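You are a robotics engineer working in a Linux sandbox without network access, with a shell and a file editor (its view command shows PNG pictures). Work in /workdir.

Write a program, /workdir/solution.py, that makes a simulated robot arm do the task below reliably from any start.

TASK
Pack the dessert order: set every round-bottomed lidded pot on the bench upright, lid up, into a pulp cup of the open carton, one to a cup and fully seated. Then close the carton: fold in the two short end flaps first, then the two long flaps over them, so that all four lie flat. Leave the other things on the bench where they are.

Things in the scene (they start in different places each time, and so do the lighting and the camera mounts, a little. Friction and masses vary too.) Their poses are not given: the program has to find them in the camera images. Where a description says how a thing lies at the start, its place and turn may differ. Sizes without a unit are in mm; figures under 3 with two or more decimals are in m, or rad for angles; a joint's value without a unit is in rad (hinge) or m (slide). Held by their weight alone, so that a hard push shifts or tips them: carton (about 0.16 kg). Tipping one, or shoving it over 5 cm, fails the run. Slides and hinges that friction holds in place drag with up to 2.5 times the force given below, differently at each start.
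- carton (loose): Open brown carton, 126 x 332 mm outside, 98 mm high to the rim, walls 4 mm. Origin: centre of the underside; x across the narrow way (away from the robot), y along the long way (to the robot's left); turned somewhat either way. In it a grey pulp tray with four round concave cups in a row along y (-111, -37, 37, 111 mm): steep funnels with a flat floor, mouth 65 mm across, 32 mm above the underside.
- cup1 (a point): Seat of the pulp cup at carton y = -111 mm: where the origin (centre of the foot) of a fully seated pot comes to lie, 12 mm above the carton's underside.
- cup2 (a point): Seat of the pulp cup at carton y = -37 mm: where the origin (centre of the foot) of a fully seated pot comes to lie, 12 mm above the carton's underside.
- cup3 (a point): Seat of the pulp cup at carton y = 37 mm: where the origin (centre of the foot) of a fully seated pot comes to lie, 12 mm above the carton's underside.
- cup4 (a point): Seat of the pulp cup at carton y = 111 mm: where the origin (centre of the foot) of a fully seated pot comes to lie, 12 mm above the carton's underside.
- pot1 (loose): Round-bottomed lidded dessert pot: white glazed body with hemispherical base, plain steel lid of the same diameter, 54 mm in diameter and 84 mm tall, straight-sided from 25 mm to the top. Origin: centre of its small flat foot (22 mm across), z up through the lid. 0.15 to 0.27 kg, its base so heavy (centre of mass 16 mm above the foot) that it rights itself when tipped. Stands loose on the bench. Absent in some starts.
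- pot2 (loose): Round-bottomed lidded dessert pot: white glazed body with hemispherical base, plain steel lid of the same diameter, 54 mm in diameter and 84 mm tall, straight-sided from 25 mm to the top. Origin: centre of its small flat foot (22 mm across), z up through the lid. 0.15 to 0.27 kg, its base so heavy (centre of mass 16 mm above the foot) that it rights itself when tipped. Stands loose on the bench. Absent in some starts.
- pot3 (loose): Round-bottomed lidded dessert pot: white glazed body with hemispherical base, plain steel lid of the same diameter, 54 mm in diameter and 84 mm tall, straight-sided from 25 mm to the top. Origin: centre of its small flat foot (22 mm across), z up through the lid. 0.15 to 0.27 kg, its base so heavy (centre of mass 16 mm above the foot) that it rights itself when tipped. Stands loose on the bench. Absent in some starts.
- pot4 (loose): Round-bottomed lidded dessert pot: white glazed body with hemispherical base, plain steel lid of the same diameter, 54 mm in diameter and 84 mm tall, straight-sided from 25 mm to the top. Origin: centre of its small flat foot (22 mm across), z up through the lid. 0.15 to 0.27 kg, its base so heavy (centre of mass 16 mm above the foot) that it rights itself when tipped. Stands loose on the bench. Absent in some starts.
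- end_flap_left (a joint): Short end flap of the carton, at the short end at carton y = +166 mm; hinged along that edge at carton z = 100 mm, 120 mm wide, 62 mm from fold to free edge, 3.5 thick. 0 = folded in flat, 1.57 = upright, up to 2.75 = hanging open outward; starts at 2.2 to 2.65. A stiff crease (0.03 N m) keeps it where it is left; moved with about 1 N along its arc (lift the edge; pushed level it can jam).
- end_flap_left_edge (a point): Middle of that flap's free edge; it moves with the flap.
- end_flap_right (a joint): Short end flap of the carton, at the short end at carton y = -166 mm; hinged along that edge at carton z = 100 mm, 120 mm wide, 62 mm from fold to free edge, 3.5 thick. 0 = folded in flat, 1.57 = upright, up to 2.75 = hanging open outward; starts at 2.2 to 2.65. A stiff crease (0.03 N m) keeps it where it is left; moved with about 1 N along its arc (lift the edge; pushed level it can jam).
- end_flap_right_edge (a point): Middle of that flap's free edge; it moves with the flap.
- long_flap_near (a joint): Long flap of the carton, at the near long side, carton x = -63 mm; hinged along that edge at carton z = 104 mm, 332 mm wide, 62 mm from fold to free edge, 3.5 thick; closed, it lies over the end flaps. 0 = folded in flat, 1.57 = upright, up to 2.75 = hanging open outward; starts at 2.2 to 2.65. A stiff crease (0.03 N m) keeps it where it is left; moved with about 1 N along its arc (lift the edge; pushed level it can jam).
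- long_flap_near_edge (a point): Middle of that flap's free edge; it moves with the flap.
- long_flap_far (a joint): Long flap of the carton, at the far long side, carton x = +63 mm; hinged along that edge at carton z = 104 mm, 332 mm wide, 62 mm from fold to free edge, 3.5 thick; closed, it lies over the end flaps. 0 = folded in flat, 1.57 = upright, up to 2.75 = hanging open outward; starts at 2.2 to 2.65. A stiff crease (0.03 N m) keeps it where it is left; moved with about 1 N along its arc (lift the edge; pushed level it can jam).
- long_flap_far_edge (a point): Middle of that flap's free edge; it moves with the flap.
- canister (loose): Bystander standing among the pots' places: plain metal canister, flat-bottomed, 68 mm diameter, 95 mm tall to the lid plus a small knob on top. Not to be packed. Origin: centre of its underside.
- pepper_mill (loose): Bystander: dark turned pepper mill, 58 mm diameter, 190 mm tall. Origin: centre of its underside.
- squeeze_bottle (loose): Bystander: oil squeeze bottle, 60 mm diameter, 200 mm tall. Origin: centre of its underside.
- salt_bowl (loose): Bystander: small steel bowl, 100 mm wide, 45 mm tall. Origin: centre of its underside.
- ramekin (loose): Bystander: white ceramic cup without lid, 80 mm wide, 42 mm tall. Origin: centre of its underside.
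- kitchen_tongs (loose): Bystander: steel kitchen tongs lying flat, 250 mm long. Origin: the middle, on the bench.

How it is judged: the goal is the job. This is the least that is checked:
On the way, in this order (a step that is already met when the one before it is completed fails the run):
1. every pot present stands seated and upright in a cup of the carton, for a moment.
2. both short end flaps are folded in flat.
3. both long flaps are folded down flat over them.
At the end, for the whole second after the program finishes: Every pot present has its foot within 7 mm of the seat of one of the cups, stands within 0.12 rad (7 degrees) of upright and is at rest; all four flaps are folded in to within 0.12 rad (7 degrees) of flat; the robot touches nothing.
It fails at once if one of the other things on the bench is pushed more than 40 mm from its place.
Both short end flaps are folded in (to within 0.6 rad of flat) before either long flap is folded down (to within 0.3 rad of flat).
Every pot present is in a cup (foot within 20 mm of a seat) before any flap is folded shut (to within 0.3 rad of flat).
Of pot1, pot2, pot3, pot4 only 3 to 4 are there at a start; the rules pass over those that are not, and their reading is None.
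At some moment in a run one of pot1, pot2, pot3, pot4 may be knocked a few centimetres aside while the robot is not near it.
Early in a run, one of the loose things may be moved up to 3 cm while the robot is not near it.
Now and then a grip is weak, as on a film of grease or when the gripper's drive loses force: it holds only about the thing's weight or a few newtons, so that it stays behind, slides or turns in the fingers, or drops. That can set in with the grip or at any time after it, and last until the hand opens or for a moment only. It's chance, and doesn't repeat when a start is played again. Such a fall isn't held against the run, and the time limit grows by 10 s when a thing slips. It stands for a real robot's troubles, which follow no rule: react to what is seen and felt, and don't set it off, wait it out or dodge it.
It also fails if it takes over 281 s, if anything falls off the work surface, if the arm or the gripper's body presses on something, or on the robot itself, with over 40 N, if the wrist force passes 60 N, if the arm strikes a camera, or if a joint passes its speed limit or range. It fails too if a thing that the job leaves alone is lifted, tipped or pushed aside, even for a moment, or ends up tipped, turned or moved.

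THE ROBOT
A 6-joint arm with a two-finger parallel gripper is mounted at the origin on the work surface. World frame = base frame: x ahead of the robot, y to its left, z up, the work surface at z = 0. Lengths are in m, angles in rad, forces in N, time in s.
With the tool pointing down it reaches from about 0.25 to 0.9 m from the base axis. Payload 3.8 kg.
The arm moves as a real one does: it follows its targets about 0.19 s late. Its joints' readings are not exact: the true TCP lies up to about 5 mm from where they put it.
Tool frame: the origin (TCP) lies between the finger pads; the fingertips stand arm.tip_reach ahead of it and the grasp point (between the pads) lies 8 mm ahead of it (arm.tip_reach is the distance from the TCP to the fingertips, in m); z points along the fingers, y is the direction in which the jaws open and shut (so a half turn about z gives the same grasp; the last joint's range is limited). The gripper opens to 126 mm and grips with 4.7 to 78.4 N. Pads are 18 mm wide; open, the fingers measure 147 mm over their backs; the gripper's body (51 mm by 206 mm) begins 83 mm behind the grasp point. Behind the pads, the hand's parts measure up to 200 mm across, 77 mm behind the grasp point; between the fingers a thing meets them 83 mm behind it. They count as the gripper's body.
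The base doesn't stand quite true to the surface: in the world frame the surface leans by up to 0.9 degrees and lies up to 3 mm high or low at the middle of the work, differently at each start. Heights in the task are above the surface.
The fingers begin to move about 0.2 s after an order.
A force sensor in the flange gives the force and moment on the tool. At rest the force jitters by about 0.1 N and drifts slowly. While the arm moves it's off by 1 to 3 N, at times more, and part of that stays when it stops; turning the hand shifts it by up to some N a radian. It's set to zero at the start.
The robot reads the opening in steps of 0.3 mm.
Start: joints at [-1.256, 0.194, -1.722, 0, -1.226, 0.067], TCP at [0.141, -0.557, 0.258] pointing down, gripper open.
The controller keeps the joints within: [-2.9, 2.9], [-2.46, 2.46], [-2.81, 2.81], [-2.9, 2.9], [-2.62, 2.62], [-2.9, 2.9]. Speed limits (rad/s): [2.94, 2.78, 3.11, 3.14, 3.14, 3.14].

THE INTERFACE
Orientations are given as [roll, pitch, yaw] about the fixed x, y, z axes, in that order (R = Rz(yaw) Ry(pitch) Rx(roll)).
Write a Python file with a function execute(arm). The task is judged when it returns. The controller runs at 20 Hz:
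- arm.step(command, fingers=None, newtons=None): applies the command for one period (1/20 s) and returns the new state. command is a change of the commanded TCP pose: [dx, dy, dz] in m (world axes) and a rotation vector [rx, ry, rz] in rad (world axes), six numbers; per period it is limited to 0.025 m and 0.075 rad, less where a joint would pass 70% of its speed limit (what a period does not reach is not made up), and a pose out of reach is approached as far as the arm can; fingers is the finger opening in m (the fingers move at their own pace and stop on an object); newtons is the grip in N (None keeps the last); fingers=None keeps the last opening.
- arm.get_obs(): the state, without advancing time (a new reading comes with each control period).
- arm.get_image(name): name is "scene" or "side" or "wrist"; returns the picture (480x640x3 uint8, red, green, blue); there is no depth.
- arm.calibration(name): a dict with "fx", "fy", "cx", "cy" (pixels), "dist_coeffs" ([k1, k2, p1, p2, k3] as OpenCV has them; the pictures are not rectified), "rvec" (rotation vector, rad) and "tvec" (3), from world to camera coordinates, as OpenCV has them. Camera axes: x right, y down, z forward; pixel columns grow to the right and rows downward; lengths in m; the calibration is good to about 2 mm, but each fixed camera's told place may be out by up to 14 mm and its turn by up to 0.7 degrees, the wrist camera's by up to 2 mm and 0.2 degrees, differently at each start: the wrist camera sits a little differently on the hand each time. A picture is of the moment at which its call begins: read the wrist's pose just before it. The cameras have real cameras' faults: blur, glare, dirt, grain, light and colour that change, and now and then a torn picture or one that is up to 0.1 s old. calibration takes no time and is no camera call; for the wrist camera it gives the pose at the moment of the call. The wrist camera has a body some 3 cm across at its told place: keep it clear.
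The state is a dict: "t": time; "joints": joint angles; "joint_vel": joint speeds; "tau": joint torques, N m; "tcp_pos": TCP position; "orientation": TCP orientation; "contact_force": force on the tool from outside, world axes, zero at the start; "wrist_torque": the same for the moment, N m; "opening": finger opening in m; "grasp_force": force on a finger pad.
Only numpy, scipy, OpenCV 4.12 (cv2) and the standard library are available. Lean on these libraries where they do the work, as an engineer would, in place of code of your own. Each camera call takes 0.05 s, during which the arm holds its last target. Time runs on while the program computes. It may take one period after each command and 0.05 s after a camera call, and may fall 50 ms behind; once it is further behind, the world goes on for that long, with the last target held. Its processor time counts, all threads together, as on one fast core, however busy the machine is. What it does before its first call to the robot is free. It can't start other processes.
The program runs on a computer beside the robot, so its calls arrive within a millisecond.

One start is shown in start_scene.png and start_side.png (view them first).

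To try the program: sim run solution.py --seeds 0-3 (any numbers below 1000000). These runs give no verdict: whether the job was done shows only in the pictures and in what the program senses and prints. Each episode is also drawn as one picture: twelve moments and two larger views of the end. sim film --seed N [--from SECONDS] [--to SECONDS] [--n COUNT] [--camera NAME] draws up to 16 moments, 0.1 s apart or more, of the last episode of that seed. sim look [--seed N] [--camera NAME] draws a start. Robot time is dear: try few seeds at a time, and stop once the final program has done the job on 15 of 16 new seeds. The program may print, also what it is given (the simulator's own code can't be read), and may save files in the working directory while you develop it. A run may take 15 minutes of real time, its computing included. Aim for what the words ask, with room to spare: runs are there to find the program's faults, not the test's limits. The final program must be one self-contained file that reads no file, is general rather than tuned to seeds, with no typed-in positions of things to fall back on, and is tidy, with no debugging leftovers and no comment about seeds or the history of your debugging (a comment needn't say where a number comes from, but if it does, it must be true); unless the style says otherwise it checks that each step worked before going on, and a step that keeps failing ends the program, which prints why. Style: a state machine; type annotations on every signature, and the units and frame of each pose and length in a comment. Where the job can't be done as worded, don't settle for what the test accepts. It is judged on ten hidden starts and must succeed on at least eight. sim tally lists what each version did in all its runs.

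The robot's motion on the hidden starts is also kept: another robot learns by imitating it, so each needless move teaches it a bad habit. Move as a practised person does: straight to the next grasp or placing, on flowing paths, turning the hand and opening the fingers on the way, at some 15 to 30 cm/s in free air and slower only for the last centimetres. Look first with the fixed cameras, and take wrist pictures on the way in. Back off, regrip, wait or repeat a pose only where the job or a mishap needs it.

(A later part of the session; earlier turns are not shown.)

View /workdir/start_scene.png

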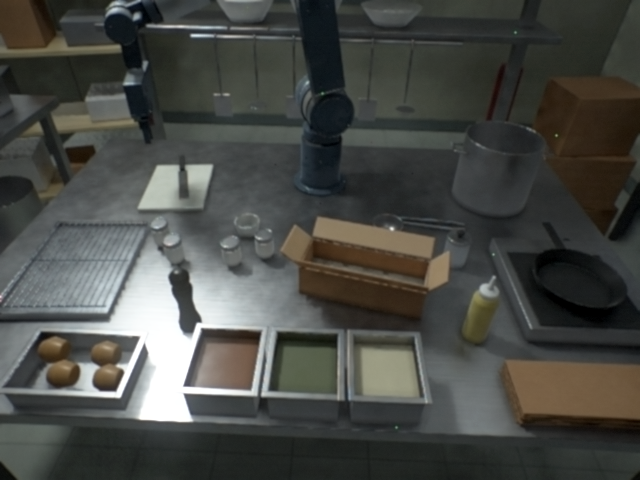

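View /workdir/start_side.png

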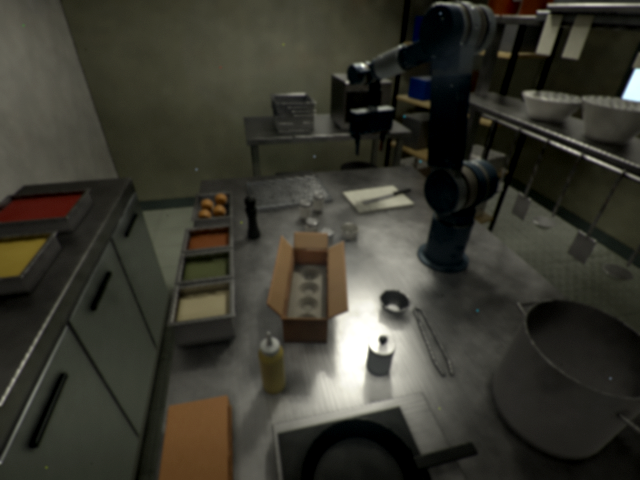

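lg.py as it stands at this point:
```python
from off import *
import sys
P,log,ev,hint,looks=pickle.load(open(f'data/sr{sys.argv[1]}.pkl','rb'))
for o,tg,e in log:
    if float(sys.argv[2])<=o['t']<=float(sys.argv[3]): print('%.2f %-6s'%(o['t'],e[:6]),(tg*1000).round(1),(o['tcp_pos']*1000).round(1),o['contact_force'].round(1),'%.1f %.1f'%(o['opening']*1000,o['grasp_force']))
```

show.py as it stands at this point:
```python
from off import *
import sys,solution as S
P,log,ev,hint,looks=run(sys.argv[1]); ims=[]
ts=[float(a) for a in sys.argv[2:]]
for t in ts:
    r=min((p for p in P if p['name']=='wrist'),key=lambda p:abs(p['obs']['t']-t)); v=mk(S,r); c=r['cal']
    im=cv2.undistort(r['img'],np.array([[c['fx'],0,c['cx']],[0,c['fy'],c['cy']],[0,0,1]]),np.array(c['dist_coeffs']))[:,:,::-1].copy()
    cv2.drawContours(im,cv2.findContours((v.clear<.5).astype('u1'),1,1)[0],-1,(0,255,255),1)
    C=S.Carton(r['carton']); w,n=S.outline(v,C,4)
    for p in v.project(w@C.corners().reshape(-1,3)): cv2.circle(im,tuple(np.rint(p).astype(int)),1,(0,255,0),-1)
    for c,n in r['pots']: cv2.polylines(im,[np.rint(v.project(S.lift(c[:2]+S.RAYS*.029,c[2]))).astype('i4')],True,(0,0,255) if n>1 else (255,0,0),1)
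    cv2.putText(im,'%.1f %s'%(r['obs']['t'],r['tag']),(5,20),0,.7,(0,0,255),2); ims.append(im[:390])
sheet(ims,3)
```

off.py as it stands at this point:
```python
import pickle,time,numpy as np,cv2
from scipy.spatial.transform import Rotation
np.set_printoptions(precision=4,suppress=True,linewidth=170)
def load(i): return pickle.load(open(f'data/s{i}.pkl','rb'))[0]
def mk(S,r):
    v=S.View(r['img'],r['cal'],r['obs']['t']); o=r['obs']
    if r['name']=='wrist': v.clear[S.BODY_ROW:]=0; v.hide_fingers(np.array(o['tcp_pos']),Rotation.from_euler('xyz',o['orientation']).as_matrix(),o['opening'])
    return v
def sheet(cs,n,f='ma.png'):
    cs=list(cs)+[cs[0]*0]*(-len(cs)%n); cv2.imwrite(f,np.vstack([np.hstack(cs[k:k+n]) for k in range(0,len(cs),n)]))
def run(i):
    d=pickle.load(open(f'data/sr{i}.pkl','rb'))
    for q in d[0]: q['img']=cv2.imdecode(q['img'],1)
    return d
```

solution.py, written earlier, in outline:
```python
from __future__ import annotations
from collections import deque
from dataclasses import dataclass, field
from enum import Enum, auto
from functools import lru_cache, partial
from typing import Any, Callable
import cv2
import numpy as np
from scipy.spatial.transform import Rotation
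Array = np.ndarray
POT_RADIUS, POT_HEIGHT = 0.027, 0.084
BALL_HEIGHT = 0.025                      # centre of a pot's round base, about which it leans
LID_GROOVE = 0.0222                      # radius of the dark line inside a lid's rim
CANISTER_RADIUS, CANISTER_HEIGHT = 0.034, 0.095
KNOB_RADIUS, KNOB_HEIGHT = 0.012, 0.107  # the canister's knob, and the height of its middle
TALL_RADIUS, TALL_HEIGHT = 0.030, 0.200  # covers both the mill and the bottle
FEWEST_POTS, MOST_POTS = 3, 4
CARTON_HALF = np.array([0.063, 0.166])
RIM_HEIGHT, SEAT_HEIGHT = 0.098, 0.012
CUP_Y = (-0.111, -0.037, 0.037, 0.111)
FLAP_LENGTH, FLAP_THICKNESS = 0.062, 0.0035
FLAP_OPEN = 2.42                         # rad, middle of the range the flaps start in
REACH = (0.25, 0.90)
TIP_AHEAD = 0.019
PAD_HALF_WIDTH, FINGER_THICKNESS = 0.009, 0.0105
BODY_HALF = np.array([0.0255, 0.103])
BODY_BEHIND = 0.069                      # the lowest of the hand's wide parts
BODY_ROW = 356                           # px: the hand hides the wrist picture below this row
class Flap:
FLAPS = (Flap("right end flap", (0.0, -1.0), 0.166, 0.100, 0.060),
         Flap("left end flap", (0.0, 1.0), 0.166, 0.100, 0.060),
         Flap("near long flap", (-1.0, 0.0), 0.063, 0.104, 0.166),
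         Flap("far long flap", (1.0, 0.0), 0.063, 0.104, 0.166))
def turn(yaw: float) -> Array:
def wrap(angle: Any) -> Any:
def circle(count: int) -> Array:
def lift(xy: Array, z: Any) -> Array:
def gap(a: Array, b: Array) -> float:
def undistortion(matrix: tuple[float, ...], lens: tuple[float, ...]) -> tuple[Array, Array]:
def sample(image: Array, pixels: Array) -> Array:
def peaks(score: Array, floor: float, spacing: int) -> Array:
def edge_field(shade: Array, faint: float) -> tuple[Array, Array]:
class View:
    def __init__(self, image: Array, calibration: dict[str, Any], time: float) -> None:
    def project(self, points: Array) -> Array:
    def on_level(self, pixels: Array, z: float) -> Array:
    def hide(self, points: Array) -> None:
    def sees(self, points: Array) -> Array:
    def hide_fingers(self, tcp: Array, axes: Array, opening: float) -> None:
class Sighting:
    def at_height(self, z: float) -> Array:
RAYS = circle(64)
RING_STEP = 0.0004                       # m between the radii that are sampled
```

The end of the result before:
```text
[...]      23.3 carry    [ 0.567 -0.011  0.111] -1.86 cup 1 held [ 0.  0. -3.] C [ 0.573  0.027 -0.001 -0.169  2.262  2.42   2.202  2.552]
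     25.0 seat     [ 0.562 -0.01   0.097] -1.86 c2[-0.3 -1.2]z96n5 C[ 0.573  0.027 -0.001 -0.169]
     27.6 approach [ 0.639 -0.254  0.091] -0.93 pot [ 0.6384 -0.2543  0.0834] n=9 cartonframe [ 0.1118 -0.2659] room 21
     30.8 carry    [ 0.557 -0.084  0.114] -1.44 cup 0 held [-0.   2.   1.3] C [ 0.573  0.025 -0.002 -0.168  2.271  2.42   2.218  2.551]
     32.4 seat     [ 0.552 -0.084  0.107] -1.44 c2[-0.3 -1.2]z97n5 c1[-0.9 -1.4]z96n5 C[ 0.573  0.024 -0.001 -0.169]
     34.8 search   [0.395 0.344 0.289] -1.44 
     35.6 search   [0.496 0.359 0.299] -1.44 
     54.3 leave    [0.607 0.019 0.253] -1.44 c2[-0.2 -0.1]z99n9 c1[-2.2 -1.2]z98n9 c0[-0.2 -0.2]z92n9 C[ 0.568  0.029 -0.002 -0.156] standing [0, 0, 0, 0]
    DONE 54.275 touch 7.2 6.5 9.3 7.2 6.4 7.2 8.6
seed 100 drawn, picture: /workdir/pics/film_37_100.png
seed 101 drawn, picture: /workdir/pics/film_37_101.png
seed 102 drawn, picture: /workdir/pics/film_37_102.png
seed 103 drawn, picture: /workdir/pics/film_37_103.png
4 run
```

```bash
cd /workdir && python3 lg.py 103 3.8 9.4 | cut -c1-150 | awk 'NR%2==0 || NR>70'; python3 show.py 103 3.8 4.4 4.8 5.2 7.0 7.4 7.8 8.1 8.4 8.7 9.2 9.6
```

View /workdir/ma.png

```text
3.92 approa [ 370.9 -205.3   73.6] [ 371.3 -205.5   83.6] [ 0.1 -1.9 -0.2] 76.0 0.0
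4.03 grasp  [ 370.9 -205.3   73.6] [ 371.  -205.4   78.3] [-0.9 -1.6 -1.1] 76.0 0.0
4.17 grasp  [ 370.9 -205.3   73.6] [ 371.3 -205.5   75.5] [-0.7 -1.3  0.3] 71.1 0.0
4.33 grasp  [ 370.9 -205.3   73.6] [ 371.7 -205.7   75.4] [-1.3 -1.4  1.7] 53.6 17.9
4.42 carry  [ 370.9 -205.3   83.6] [ 371.7 -205.7   75.4] [-1.2 -0.7  3.1] 53.6 17.9
4.58 carry  [ 370.9 -205.3  106.7] [ 369.3 -204.6   77. ] [ 0.6 -1.1 -2.6] 53.9 13.9
4.72 carry  [ 370.9 -205.3  139.7] [ 365.4 -202.9   97.4] [-1.2 -2.2 -2.4] 53.3 13.8
4.83 recove [ 370.9 -205.3  167.2] [ 367.5 -203.8  117.8] [-0.2 -1.7 -0.3] 51.3 0.0
4.97 recove [ 370.9 -205.3  194.7] [ 368.9 -204.5  151. ] [-0.5 -3.3 -0.4] 51.0 0.0
5.12 recove [ 370.9 -205.3  227.7] [ 368.7 -204.4  184. ] [-1.1 -2.7 -0.2] 72.0 0.0
5.22 recove [ 379.2 -200.1  254.2] [ 369.2 -204.6  205.2] [-0.8 -0.6 -1.7] 75.5 0.0
5.38 recove [ 398.2 -188.1  277. ] [ 374.1 -203.5  238. ] [-2.  -1.5  0.6] 76.0 0.0
5.53 recove [ 431.8 -166.8  292.6] [ 393.  -192.7  268.3] [-0.4 -0.9  0.1] 76.0 0.0
5.62 recove [ 461.4 -148.1  297.8] [ 412.2 -181.9  284.3] [-1.9 -2.9  0.6] 76.0 0.0
5.78 recove [ 488.4 -131.1  299.6] [ 446.4 -160.6  295.8] [-1.6 -0.3  0.3] 76.0 0.0
5.92 recove [ 513.6 -115.2  291.9] [ 479.4 -139.7  298.7] [ 0.   0.9 -0.2] 76.0 0.0
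6.03 recove [ 528.4 -105.9  282.8] [ 496.4 -127.9  296.6] [ 0.3 -2.4  0.3] 76.0 0.0
6.17 recove [538.1 -99.7 274.2] [ 516.7 -113.6  287.4] [ 0.4 -1.3 -0.1] 76.0 0.0
6.33 approa [541.7 -97.3 264.5] [ 532.7 -103.8  277.1] [ 0.5 -1.6 -0.6] 76.0 0.0
6.42 approa [ 532.9 -102.5  254.5] [ 538.6 -100.2  270.8] [-0.6 -0.7 -1.2] 76.0 0.0
6.58 approa [ 512.9 -114.3  244.9] [ 539.2 -100.1  261.9] [ 1.1 -0.8  1. ] 76.0 0.0
6.72 approa [ 477.7 -135.4  239.9] [ 516.8 -110.5  245.3] [ 0.5 -1.7 -0.3] 76.0 0.0
6.83 approa [ 447.7 -153.3  238.9] [ 497.  -122.   240.3] [-1.3 -1.4 -0.6] 76.0 0.0
6.97 approa [ 421.8 -169.4  237.4] [ 462.3 -143.3  238.1] [ 0.7 -1.1 -0.1] 76.0 0.0
7.12 approa [ 397.  -184.9  225.4] [ 430.6 -163.6  236.3] [-2.1 -1.2  1.7] 76.0 0.0
7.22 approa [ 383.3 -193.8  206.4] [ 413.8 -174.8  231.7] [-0.2 -1.3  0.5] 76.0 0.0
7.38 approa [ 374.4 -200.1  189.8] [ 392.3 -188.2  214. ] [ 1.1 -1.8  0.1] 76.0 0.0
7.53 approa [ 367.4 -204.   173.9] [ 378.8 -197.8  195.8] [-1.  -1.8  0.6] 76.0 0.0
7.62 approa [ 364.5 -205.2  163.5] [ 373.3 -201.9  185.9] [-0.9 -2.3  0.8] 76.0 0.0
7.78 approa [ 362.8 -206.6  145.7] [ 367.3 -205.1  170.3] [ 0.4 -1.9  1.7] 76.0 0.0
7.92 approa [ 361.8 -207.8  127.3] [ 364.9 -207.1  151.3] [-0.9 -1.   1.2] 76.0 0.0
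8.03 approa [ 361.6 -208.1  115.3] [ 363.1 -207.6  138.5] [-1.  -1.4  0.9] 76.0 0.0
8.18 approa [ 361.5 -208.2  105.6] [ 361.9 -208.4  121.7] [-1.3 -2.5  0.1] 76.0 0.0
8.32 approa [ 361.5 -208.2   98.1] [ 361.9 -208.8  109.3] [-1.1 -1.7 -0.1] 76.0 0.0
8.43 grasp  [ 361.5 -208.2   97. ] [ 361.6 -208.8  103.3] [-0.  -2.1  0.4] 76.0 0.0
8.53 grasp  [ 361.5 -208.2   97. ] [ 361.5 -208.7   99.8] [-0.3 -0.8  0.4] 76.0 0.0
8.57 grasp  [ 361.5 -208.2   97. ] [ 361.6 -208.8   99.1] [-1.  -1.7 -0.2] 76.0 0.0
8.62 grasp  [ 361.5 -208.2   97. ] [ 361.7 -208.9   98.7] [-1.  -1.2 -0.1] 71.1 0.0
8.72 grasp  [ 361.5 -208.2   97. ] [ 362.  -209.    98.7] [-1.  -1.4 -0.1] 55.0 0.0
8.78 grasp  [ 361.5 -208.2   97. ] [ 362.  -209.    98.7] [-1.6 -0.9  4.2] 52.4 7.8
8.82 grasp  [ 361.5 -208.2   97. ] [ 362.1 -209.1   98.8] [-3.1 -0.4 12.7] 51.6 11.2
8.93 grasp  [ 361.5 -208.2   97. ] [ 362.1 -209.1   98.8] [-3.4 -0.7 14.4] 51.3 14.8
8.97 grasp  [ 361.5 -208.2   97. ] [ 362.1 -209.1   98.8] [-3.7 -0.6 14.5] 51.3 15.0
9.03 grasp  [ 362.1 -209.1   98.8] [ 362.1 -209.1   98.8] [-3.3 -0.6 14.8] 51.3 15.0
9.07 back_o [ 362.1 -209.1  103.5] [ 362.1 -209.2   98.8] [-3.2 -0.8 14.9] 51.3 14.9
9.18 back_o [ 362.1 -209.1  112.9] [ 361.9 -209.3   98.6] [-0.5 -1.1 -0.3] 65.1 0.0
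9.22 back_o [ 362.1 -209.1  121.3] [ 360.8 -208.9   98.8] [ 0.8 -1.4 -1. ] 72.3 0.0
9.28 approa [ 366.4 -210.8  135. ] [ 358.1 -207.8  100.7] [-0.3 -1.  -1.7] 74.6 0.0
9.38 approa [ 375.1 -214.2  148.4] [ 358.5 -208.   113.6] [-1.1 -0.6 -1.4] 75.7 0.0
```

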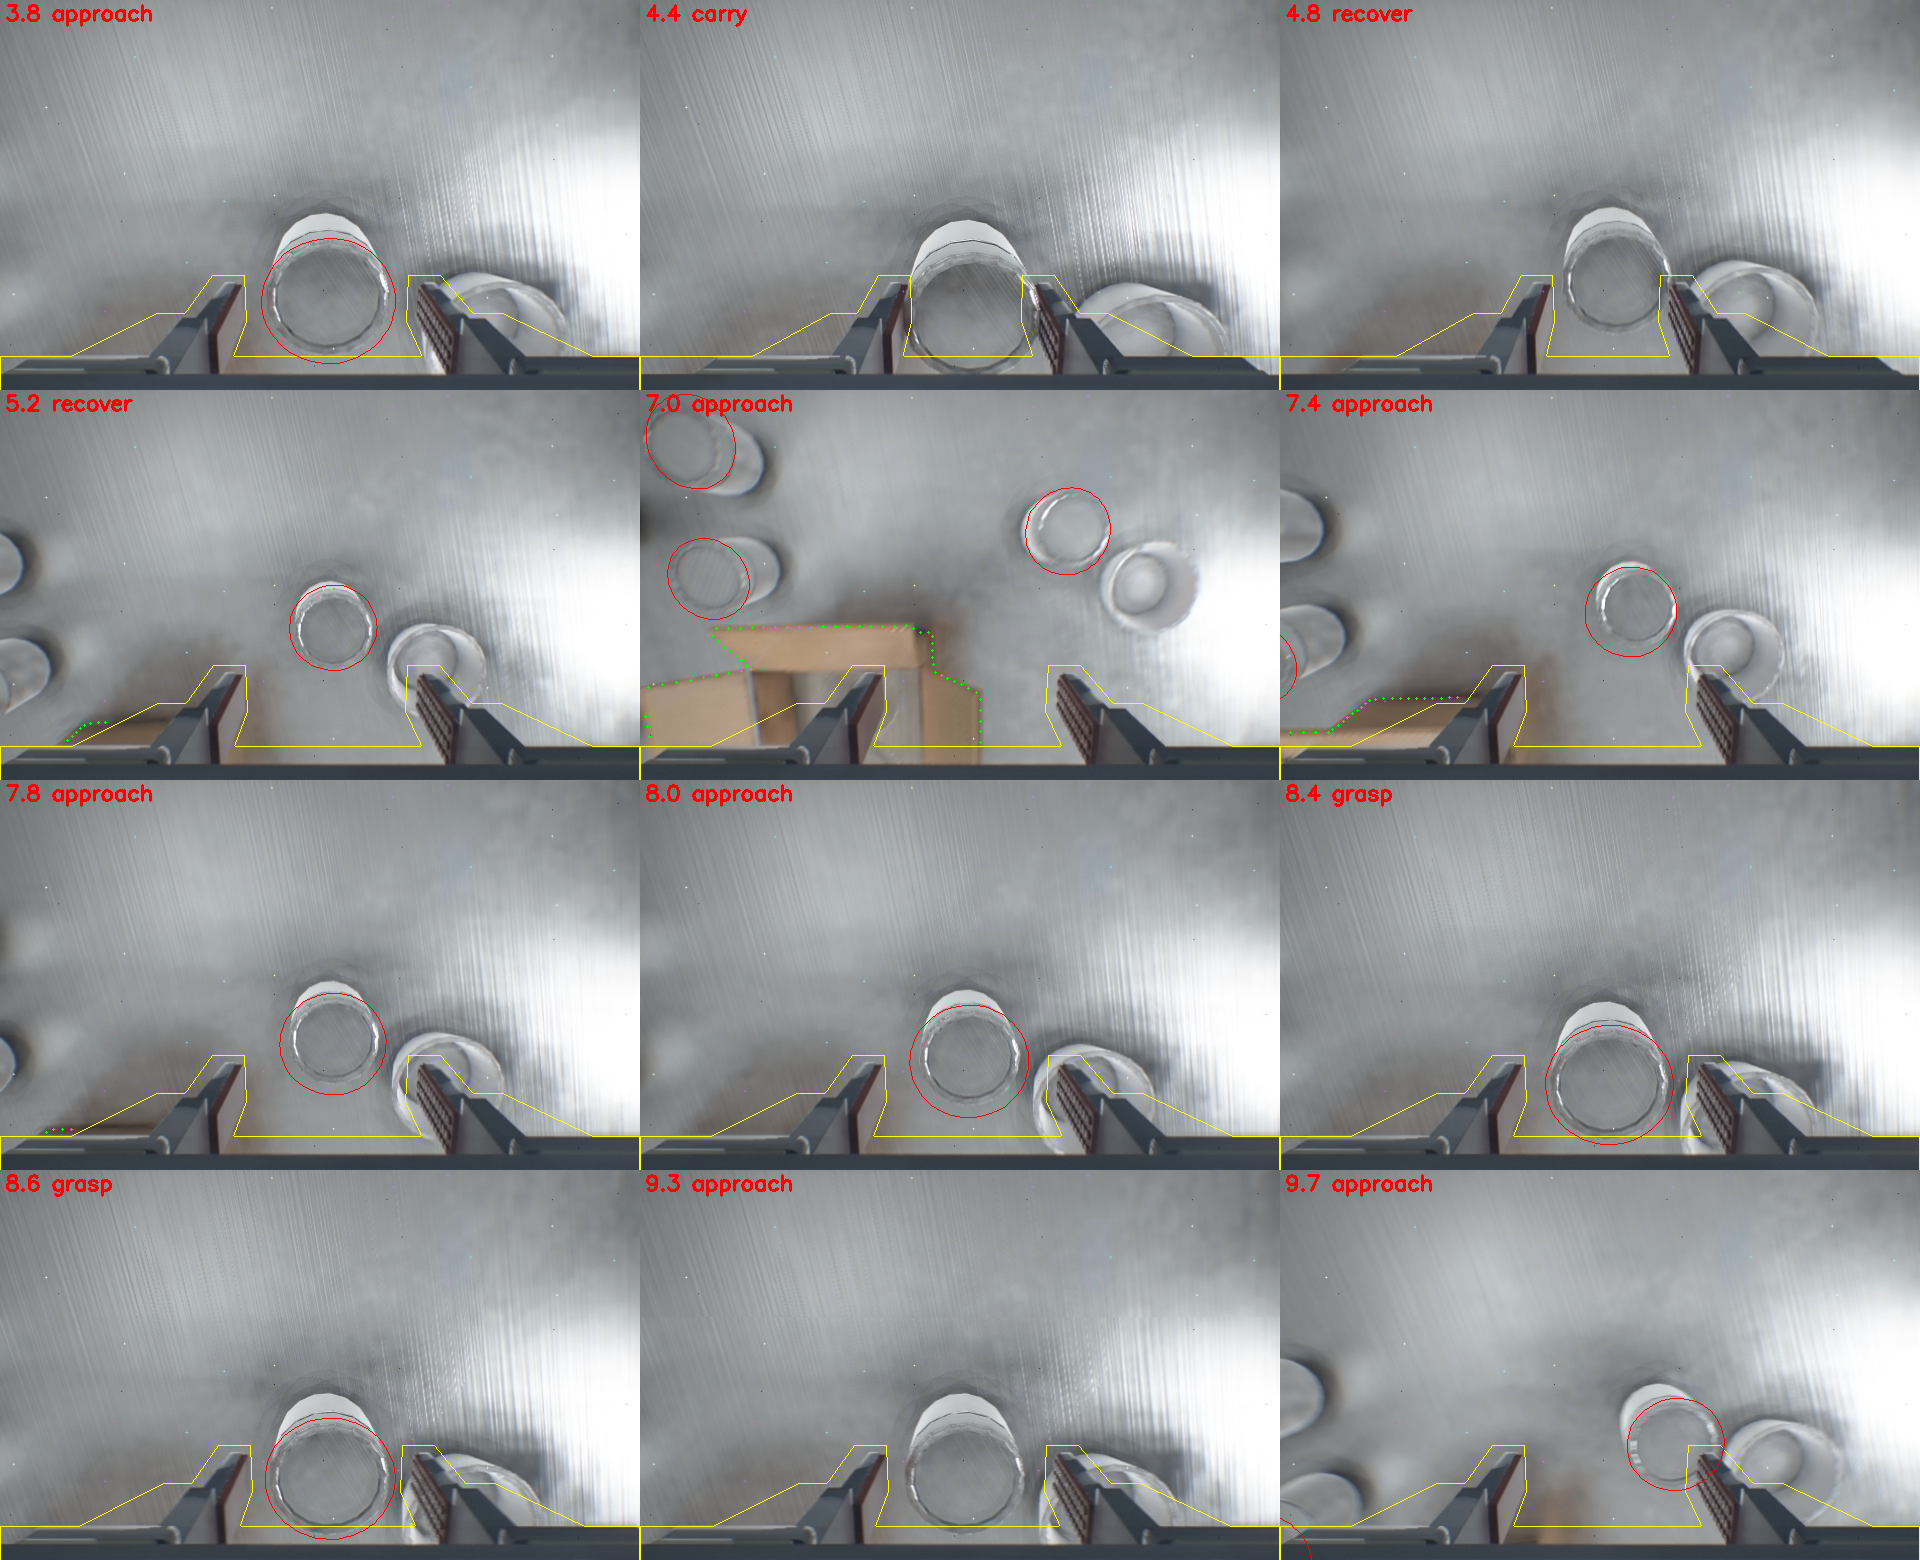

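```bash
cd /workdir && cat > z1.py <<'E'
from off import *
import solution as S,sys
for a in sys.argv[1:]:
    P,log,ev,_,_=run(a)
    gs=[];last=''
    for o,t,e in log:
        if e=='grasp' and last!='grasp': gs.append((o['t'],t))
        last=e
    for t,p in gs:
        rs=[]
        for r in P:
            if r['name']=='wrist' and t-2.2<r['obs']['t']<=t and not r['holding']:
                v=mk(S,r); c=[x for x in S.find_tops(v)[0] if S.gap(x.at_height(.084),p)<.03 and x.odds>-.5]
                if c: rs.append(max(c,key=lambda x:x.odds))
        if len(rs)<3: continue
        zs=np.arange(.05,.12,.001)
        cost=[np.linalg.norm((q:=np.array([s.at_height(z)[:2] for s in rs]))-np.median(q,0),axis=1).clip(0,.004).mean() for z in zs]
        print(a,'%.1f'%t,p[:2].round(2),'used %.0f tri %.0f |'%(p[2]*1000+3,zs[np.argmin(cost)]*1000),' '.join('%.0f'%(s.centre[2]*1000) for s in rs))
E
python3 z1.py 103 100 101 102 7 8 10 13 5 9 11 12
```

```text
103 4.0 [ 0.37 -0.21] used 77 tri 76 | 66 66 75 75 76 98 77 79 88
103 8.4 [ 0.36 -0.21] used 100 tri 76 | 99 101 74 76 77 78 79 80 93
103 11.6 [ 0.62 -0.31] used 89 tri 81 | 81 76 83 97 97 95 93
103 19.7 [ 0.36 -0.2 ] used 78 tri 76 | 102 74 75 77 79 94 93
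103 27.6 [ 0.64 -0.25] used 85 tri 80 | 87 82 83 82 79 83 84 96 94
100 3.5 [ 0.51 -0.41] used 85 tri 90 | 84 84 66 75 84 84 85 85 89
100 11.1 [ 0.54 -0.31] used 82 tri 81 | 81 81 82 83 84 83
100 18.9 [ 0.55 -0.21] used 80 tri 79 | 81 81 82 83 82 79 75 82
100 27.6 [0.46 0.45] used 83 tri 88 | 73 80 83 84 85 78 83 81 95
101 4.3 [ 0.5 -0.2] used 83 tri 86 | 82 89 84 84 82 82 83 83 85 83
101 11.8 [ 0.54 -0.27] used 85 tri 83 | 108 79 83 83 84 85 85
101 19.3 [ 0.56 -0.39] used 88 tri 86 | 80 85 86 87 88 88
101 32.9 [0.53 0.38] used 84 tri 75 | 79 82 82 82 82 75 77 83
102 3.5 [ 0.54 -0.33] used 79 tri 82 | 73 108 75 78 77 79 79 79 78
102 10.7 [ 0.49 -0.24] used 75 tri 76 | 72 76 77 79 80 80 80
102 19.0 [0.36 0.33] used 84 tri 72 | 115 81 83 83 84 84 71 84 84
7 3.6 [ 0.34 -0.3 ] used 82 tri 72 | 86 77 81 81 75 82 82 82 82 82
7 11.9 [ 0.54 -0.18] used 83 tri 80 | 69 81 84 85 85 94
7 20.4 [ 0.45 -0.27] used 80 tri 79 | 75 79 81 82 81
7 29.8 [0.35 0.36] used 92 tri 89 | 90 90 89 91 90 90 90 90 88 88
8 3.9 [ 0.45 -0.37] used 86 tri 87 | 83 89 87 86 83 83 83 84 85 86 85
8 12.2 [ 0.59 -0.23] used 85 tri 83 | 107 83 82 84 84 85 86
8 14.6 [ 0.58 -0.24] used 87 tri 82 | 85 85 85 85 85 85 85 85 85
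8 24.6 [ 0.5 -0.4] used 86 tri 87 | 80 81 98 85 84 84 84 84
8 36.1 [0.35 0.37] used 85 tri 85 | 53 73 83 84 84 84 83 82 79
10 3.7 [ 0.52 -0.28] used 84 tri 90 | 78 82 84 84 83 82 83 83 83 83
10 10.8 [ 0.39 -0.28] used 82 tri 79 | 78 81 83 83 83 83
10 19.8 [0.5 0.4] used 88 tri 87 | 74 80 86 87 87 89 88 88 96
13 3.2 [ 0.49 -0.44] used 81 tri 87 | 73 74 78 80 83 83 84 84 84
13 9.7 [ 0.48 -0.29] used 85 tri 82 | 82 85 83 84 85 86 85
13 16.5 [0.39 0.38] used 92 tri 86 | 93 92 90 90 90 89 90 90
5 3.4 [ 0.42 -0.34] used 80 tri 82 | 69 77 72 81 78 79 79 79 79
5 11.2 [ 0.61 -0.22] used 76 tri 78 | 75 75 76 77 80 79 80 80
5 24.4 [ 0.51 -0.39] used 78 tri 77 | 77 76 75 78 78 78
5 38.6 [0.37 0.36] used 90 tri 86 | 88 88 88 88 89 89 89 89 89 84
9 3.6 [ 0.52 -0.33] used 85 tri 92 | 76 79 83 94 84 85 86 81 86 85
9 10.9 [ 0.4  -0.31] used 86 tri 84 | 85 84 85 86 86 87 87 86
9 19.2 [ 0.65 -0.25] used 83 tri 80 | 75 82 82 80 83 82 83 83 84 79 96
9 28.8 [0.38 0.41] used 87 tri 83 | 90 104 85 85 80 85 84 84
9 31.2 [0.37 0.4 ] used 86 tri 80 | 84 85 85 85 84 84 85 74
9 33.6 [0.37 0.4 ] used 86 tri 82 | 77 84 85 85 84 84 84 83
11 3.5 [ 0.35 -0.34] used 82 tri 78 | 109 75 78 79 81 81 82 82 82
11 11.5 [ 0.58 -0.36] used 82 tri 81 | 77 80 82 83 83 84 84
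11 20.6 [ 0.53 -0.46] used 84 tri 81 | 68 81 84 84 85 85 85
11 29.9 [0.36 0.28] used 79 tri 81 | 75 76 78 78 78 79 78 77 77 77 78
12 3.5 [ 0.33 -0.35] used 87 tri 89 | 78 82 85 86 86 87 87 88 88
12 11.9 [ 0.51 -0.26] used 89 tri 87 | 100 85 88 88 89 89 83 91
12 19.2 [ 0.42 -0.32] used 87 tri 85 | 83 85 87 88 89 89 89
12 27.9 [0.54 0.31] used 89 tri 86 | 88 90 88 87 87 87 87 80 91
```

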